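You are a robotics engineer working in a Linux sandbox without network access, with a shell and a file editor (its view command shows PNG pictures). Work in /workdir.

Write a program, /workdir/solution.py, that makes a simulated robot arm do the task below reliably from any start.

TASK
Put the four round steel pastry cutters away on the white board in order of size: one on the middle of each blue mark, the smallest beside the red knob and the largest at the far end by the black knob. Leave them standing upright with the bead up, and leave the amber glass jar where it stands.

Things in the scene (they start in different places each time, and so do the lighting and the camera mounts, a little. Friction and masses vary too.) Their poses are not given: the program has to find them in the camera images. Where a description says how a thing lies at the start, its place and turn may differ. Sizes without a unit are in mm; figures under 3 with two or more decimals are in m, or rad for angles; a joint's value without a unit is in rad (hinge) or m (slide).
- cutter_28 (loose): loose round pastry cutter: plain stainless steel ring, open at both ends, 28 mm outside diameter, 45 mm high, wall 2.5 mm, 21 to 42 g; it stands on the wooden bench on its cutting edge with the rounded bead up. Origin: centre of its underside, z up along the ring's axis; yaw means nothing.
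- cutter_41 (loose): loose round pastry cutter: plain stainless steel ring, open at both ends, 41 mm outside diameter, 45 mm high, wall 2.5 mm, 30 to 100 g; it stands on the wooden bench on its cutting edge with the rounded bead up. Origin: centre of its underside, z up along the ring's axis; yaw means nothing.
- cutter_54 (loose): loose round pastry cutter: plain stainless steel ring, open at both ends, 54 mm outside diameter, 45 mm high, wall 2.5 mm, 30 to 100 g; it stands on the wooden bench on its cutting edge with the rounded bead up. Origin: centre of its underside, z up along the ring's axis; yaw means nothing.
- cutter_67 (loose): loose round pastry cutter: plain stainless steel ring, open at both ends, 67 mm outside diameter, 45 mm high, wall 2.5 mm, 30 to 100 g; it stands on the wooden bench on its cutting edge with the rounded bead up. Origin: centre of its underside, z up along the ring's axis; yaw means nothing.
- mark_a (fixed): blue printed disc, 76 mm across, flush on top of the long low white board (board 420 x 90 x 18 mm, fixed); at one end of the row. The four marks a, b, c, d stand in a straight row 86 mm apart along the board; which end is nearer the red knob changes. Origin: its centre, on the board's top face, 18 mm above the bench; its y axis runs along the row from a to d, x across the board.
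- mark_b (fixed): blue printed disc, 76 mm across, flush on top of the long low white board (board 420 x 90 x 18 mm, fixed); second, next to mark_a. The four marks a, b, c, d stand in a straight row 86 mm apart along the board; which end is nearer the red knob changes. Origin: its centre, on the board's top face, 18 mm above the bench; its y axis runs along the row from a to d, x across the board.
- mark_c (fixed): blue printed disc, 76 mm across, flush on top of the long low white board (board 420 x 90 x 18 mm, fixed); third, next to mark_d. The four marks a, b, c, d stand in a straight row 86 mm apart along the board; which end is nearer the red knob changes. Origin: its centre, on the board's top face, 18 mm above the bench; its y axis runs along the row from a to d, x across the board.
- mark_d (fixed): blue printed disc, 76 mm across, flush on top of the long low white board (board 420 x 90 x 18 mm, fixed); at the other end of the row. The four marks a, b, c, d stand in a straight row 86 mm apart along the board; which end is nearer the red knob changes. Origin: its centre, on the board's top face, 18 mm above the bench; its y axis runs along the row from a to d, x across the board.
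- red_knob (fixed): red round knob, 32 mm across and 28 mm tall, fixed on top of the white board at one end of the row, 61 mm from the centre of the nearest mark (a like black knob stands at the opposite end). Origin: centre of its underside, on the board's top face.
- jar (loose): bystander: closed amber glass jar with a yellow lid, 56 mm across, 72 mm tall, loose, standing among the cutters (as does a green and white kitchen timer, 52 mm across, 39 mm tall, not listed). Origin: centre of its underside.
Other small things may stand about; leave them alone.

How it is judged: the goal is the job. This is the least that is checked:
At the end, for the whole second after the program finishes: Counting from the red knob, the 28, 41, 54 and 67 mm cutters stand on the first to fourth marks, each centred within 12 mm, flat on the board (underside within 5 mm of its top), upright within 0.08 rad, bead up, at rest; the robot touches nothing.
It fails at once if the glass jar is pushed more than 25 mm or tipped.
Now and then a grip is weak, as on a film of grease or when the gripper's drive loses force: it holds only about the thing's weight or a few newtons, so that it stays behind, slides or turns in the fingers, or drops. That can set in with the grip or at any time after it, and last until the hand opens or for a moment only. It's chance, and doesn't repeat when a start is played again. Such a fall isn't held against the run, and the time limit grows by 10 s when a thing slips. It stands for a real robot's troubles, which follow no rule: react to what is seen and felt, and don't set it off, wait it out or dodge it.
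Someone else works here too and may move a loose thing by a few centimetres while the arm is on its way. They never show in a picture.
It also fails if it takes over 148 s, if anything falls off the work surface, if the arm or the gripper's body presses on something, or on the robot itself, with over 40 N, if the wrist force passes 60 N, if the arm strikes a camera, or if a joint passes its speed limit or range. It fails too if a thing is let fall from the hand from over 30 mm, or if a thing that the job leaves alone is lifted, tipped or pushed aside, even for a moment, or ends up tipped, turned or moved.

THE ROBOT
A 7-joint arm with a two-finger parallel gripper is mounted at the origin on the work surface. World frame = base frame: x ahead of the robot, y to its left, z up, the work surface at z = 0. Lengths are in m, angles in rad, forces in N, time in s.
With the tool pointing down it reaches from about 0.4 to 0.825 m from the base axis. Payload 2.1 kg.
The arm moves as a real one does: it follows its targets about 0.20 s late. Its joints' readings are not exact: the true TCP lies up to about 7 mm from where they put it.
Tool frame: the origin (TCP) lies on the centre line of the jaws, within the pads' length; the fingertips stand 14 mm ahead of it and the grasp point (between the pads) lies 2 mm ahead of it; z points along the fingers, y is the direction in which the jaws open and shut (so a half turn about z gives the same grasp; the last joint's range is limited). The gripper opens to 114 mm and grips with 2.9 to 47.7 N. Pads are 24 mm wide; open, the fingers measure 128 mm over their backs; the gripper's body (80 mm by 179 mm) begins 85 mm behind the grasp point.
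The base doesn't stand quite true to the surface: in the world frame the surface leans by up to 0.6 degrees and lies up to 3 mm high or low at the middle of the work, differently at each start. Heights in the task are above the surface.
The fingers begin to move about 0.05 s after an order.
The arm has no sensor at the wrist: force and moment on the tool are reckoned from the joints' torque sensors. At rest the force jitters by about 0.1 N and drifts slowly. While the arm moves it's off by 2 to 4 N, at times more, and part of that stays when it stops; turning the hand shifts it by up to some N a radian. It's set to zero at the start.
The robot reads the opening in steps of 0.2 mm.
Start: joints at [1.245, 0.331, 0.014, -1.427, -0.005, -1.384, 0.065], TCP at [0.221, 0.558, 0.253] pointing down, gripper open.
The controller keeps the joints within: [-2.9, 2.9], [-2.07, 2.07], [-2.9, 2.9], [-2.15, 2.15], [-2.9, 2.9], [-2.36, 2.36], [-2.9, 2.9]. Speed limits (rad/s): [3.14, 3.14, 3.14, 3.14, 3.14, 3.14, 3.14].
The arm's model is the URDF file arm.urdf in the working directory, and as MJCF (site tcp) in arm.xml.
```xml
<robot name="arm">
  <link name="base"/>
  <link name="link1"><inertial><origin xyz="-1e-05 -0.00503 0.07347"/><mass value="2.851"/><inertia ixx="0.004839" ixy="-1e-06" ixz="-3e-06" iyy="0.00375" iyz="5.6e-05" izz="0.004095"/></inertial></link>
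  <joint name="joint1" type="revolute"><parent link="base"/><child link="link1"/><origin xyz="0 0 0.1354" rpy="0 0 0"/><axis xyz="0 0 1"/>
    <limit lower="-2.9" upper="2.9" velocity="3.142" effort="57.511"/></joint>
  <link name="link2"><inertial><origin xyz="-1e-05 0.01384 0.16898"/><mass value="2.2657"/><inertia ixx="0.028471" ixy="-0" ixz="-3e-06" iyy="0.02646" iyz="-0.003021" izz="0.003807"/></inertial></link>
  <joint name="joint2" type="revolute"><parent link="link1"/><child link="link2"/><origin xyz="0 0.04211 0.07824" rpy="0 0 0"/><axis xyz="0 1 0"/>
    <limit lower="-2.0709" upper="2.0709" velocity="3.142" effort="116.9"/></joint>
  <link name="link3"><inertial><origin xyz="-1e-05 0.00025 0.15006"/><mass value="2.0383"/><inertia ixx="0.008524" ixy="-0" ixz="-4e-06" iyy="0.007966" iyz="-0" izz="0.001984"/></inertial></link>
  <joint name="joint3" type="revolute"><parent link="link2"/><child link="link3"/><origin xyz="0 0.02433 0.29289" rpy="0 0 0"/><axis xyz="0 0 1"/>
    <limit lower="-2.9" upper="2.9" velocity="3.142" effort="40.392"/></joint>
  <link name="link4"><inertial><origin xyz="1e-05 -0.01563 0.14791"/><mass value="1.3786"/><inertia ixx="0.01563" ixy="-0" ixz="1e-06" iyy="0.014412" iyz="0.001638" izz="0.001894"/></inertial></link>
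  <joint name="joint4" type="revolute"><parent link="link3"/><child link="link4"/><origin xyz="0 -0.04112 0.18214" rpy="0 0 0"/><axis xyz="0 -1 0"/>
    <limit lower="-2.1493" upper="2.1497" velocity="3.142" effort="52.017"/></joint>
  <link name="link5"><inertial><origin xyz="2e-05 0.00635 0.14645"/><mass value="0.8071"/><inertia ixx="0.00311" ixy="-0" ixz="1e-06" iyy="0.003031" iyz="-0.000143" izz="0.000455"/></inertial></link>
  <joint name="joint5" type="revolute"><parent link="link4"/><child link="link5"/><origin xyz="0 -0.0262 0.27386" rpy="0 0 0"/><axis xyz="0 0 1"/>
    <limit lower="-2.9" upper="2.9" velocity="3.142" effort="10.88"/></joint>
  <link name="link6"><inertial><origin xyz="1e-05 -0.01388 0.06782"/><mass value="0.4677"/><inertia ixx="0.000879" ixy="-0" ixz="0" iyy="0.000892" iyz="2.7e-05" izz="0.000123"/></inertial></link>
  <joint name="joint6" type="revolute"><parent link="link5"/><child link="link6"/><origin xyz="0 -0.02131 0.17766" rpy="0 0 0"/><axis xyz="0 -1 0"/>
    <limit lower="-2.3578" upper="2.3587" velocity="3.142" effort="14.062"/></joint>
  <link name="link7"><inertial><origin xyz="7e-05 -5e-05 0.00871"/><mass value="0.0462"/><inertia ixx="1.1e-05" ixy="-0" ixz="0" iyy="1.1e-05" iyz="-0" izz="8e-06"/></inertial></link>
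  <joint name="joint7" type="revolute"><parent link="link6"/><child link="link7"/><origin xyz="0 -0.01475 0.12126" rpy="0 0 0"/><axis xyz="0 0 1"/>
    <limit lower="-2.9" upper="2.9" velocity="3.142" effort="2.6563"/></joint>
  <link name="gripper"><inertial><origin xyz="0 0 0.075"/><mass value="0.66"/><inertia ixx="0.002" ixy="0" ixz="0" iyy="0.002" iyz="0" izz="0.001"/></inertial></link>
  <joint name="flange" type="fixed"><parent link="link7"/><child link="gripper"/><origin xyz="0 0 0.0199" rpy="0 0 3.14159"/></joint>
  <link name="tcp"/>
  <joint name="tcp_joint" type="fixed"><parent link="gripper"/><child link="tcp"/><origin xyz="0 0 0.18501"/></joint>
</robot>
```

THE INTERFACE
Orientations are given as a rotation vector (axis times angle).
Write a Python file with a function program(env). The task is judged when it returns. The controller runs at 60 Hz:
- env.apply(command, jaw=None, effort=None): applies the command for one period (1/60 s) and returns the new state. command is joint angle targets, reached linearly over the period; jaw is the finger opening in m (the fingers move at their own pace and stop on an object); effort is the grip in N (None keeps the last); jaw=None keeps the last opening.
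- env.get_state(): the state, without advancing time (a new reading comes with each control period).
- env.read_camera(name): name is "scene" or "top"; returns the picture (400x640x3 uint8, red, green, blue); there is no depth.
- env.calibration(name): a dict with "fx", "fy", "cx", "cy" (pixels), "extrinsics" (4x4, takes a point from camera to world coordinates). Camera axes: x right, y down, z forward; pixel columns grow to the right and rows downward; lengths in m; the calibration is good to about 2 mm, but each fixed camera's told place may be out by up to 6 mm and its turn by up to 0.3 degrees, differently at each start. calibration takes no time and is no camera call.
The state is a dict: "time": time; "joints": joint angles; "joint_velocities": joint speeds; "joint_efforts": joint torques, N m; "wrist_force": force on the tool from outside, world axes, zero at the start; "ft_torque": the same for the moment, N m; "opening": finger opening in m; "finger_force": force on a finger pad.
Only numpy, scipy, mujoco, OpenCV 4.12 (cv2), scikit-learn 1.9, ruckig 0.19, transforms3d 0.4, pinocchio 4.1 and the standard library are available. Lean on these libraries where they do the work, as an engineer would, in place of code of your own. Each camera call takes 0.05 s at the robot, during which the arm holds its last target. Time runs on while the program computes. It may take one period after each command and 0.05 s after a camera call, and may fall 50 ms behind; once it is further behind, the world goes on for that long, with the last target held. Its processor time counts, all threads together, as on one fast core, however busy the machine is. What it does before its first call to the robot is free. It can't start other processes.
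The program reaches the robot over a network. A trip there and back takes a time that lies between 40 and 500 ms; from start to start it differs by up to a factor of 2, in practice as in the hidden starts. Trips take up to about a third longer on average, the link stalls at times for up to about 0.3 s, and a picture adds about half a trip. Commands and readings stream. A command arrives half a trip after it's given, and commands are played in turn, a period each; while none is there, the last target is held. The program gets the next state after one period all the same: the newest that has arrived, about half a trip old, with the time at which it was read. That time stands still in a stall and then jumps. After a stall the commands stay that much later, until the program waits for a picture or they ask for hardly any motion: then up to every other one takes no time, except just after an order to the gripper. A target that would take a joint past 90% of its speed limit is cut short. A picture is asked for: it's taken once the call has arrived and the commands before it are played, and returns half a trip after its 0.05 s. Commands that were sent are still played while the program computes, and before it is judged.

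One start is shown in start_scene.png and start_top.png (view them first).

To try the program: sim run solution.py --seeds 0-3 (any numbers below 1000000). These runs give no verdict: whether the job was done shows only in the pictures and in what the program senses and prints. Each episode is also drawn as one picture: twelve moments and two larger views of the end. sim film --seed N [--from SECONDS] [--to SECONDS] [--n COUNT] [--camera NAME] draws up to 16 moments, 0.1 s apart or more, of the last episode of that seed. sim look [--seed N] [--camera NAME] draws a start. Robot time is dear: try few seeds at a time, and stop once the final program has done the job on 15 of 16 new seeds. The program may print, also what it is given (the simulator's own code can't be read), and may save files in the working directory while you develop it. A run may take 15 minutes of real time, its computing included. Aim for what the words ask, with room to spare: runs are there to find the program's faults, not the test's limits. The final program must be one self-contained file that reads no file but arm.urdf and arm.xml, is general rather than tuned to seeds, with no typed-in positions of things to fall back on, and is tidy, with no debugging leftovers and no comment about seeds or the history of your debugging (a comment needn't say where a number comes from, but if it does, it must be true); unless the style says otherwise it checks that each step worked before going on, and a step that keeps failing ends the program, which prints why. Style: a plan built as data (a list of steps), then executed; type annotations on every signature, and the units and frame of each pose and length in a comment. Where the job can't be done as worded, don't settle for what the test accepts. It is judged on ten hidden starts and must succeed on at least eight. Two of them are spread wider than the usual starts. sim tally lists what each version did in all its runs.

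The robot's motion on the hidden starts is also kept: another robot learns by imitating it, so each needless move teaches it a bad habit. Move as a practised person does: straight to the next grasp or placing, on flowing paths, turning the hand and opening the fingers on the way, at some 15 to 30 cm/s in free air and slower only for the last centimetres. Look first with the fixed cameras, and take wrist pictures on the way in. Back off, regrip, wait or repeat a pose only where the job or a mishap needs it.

View /workdir/start_scene.png

View /workdir/start_top.png

```bash
cd /workdir; ls -la; cat arm.xml; sim --help; sim run --help; sim look --help; sim film --help; nproc
```

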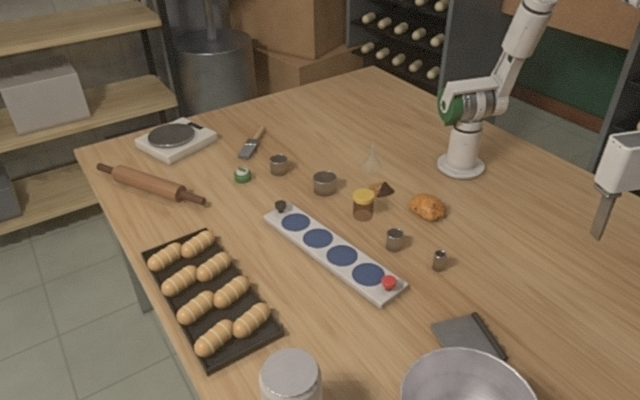

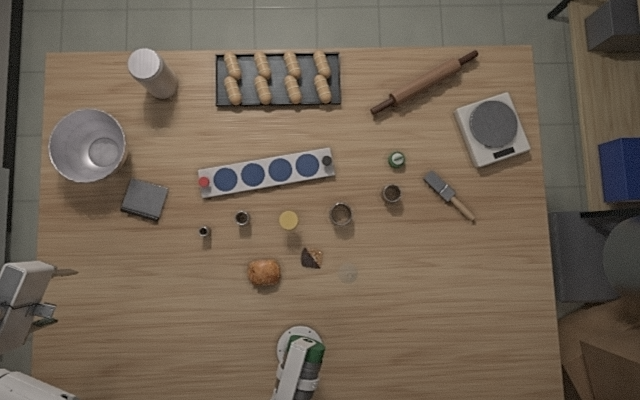

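```text
total 720
drwxr-xr-x  3 agent agent   4096 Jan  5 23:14 .
drwxr-xr-x 23 root  root    4096 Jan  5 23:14 ..
-rw-r--r--  1 agent agent   3466 Jan  1  1970 arm.urdf
-rw-r--r--  1 agent agent   2408 Jan  1  1970 arm.xml
drwxr-xr-x  2 agent agent   4096 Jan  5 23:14 pics
-rw-r--r--  1 agent agent 355267 Jan  1  1970 start_scene.png
-rw-r--r--  1 agent agent 358263 Jan  1  1970 start_top.png
<mujoco model="arm">
  <compiler angle="radian" eulerseq="XYZ"/>
  <worldbody>
    <body name="link1" pos="0 0 0.1354" euler="0 0 0">
      <joint name="joint1" axis="0 0 1" range="-2.9 2.9" armature="0.282"/>
      <inertial pos="-1e-05 -0.00503 0.07347" mass="2.851" fullinertia="0.004839 0.00375 0.004095 -1e-06 -3e-06 5.6e-05"/>
      <body name="link2" pos="0 0.04211 0.07824" euler="0 0 0">
        <joint name="joint2" axis="0 1 0" range="-2.0709 2.0709" armature="0.573"/>
        <inertial pos="-1e-05 0.01384 0.16898" mass="2.2657" fullinertia="0.028471 0.02646 0.003807 -0 -3e-06 -0.003021"/>
        <body name="link3" pos="0 0.02433 0.29289" euler="0 0 0">
          <joint name="joint3" axis="0 0 1" range="-2.9 2.9" armature="0.123"/>
          <inertial pos="-1e-05 0.00025 0.15006" mass="2.0383" fullinertia="0.008524 0.007966 0.001984 -0 -4e-06 -0"/>
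          <body name="link4" pos="0 -0.04112 0.18214" euler="0 0 0">
            <joint name="joint4" axis="0 -1 0" range="-2.1493 2.1497" armature="0.134"/>
            <inertial pos="1e-05 -0.01563 0.14791" mass="1.3786" fullinertia="0.01563 0.014412 0.001894 -0 1e-06 0.001638"/>
            <body name="link5" pos="0 -0.0262 0.27386" euler="0 0 0">
              <joint name="joint5" axis="0 0 1" range="-2.9 2.9" armature="0.0207"/>
              <inertial pos="2e-05 0.00635 0.14645" mass="0.8071" fullinertia="0.00311 0.003031 0.000455 -0 1e-06 -0.000143"/>
              <body name="link6" pos="0 -0.02131 0.17766" euler="0 0 0">
                <joint name="joint6" axis="0 -1 0" range="-2.3578 2.3587" armature="0.0204"/>
                <inertial pos="1e-05 -0.01388 0.06782" mass="0.4677" fullinertia="0.000879 0.000892 0.000123 -0 0 2.7e-05"/>
                <body name="link7" pos="0 -0.01475 0.12126" euler="0 0 0">
                  <joint name="joint7" axis="0 0 1" range="-2.9 2.9" armature="0.00213"/>
                  <inertial pos="7e-05 -5e-05 0.00871" mass="0.0462" fullinertia="1.1e-05 1.1e-05 8e-06 -0 0 -0"/>
                  <body name="gripper" pos="0 0 0.0199" euler="0 0 3.14159">
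                    <inertial pos="0 0 0.075" mass="0.66" diaginertia="0.002 0.002 0.001"/>
                    <site name="tcp" pos="0 0 0.18501"/>
                  </body>
                </body>
              </body>
            </body>
          </body>
        </body>
      </body>
    </body>
  </worldbody>
</mujoco>usage: sim [-h] {run,look,film,tally} ...

positional arguments:
  {run,look,film,tally}

options:
  -h, --help            show this help message and exit
usage: sim run [-h] [--seeds SEEDS] [--film] program

positional arguments:
  program

options:
  -h, --help     show this help message and exit
  --seeds SEEDS
  --film
usage: sim look [-h] [--seed SEED] [--camera CAMERA]

options:
  -h, --help       show this help message and exit
  --seed SEED
  --camera CAMERA
usage: sim film [-h] [--seed SEED] [--from START] [--to STOP] [--n N]
                [--camera CAMERA]

options:
  -h, --help       show this help message and exit
  --seed SEED
  --from START
  --to STOP
  --n N
  --camera CAMERA
4
```

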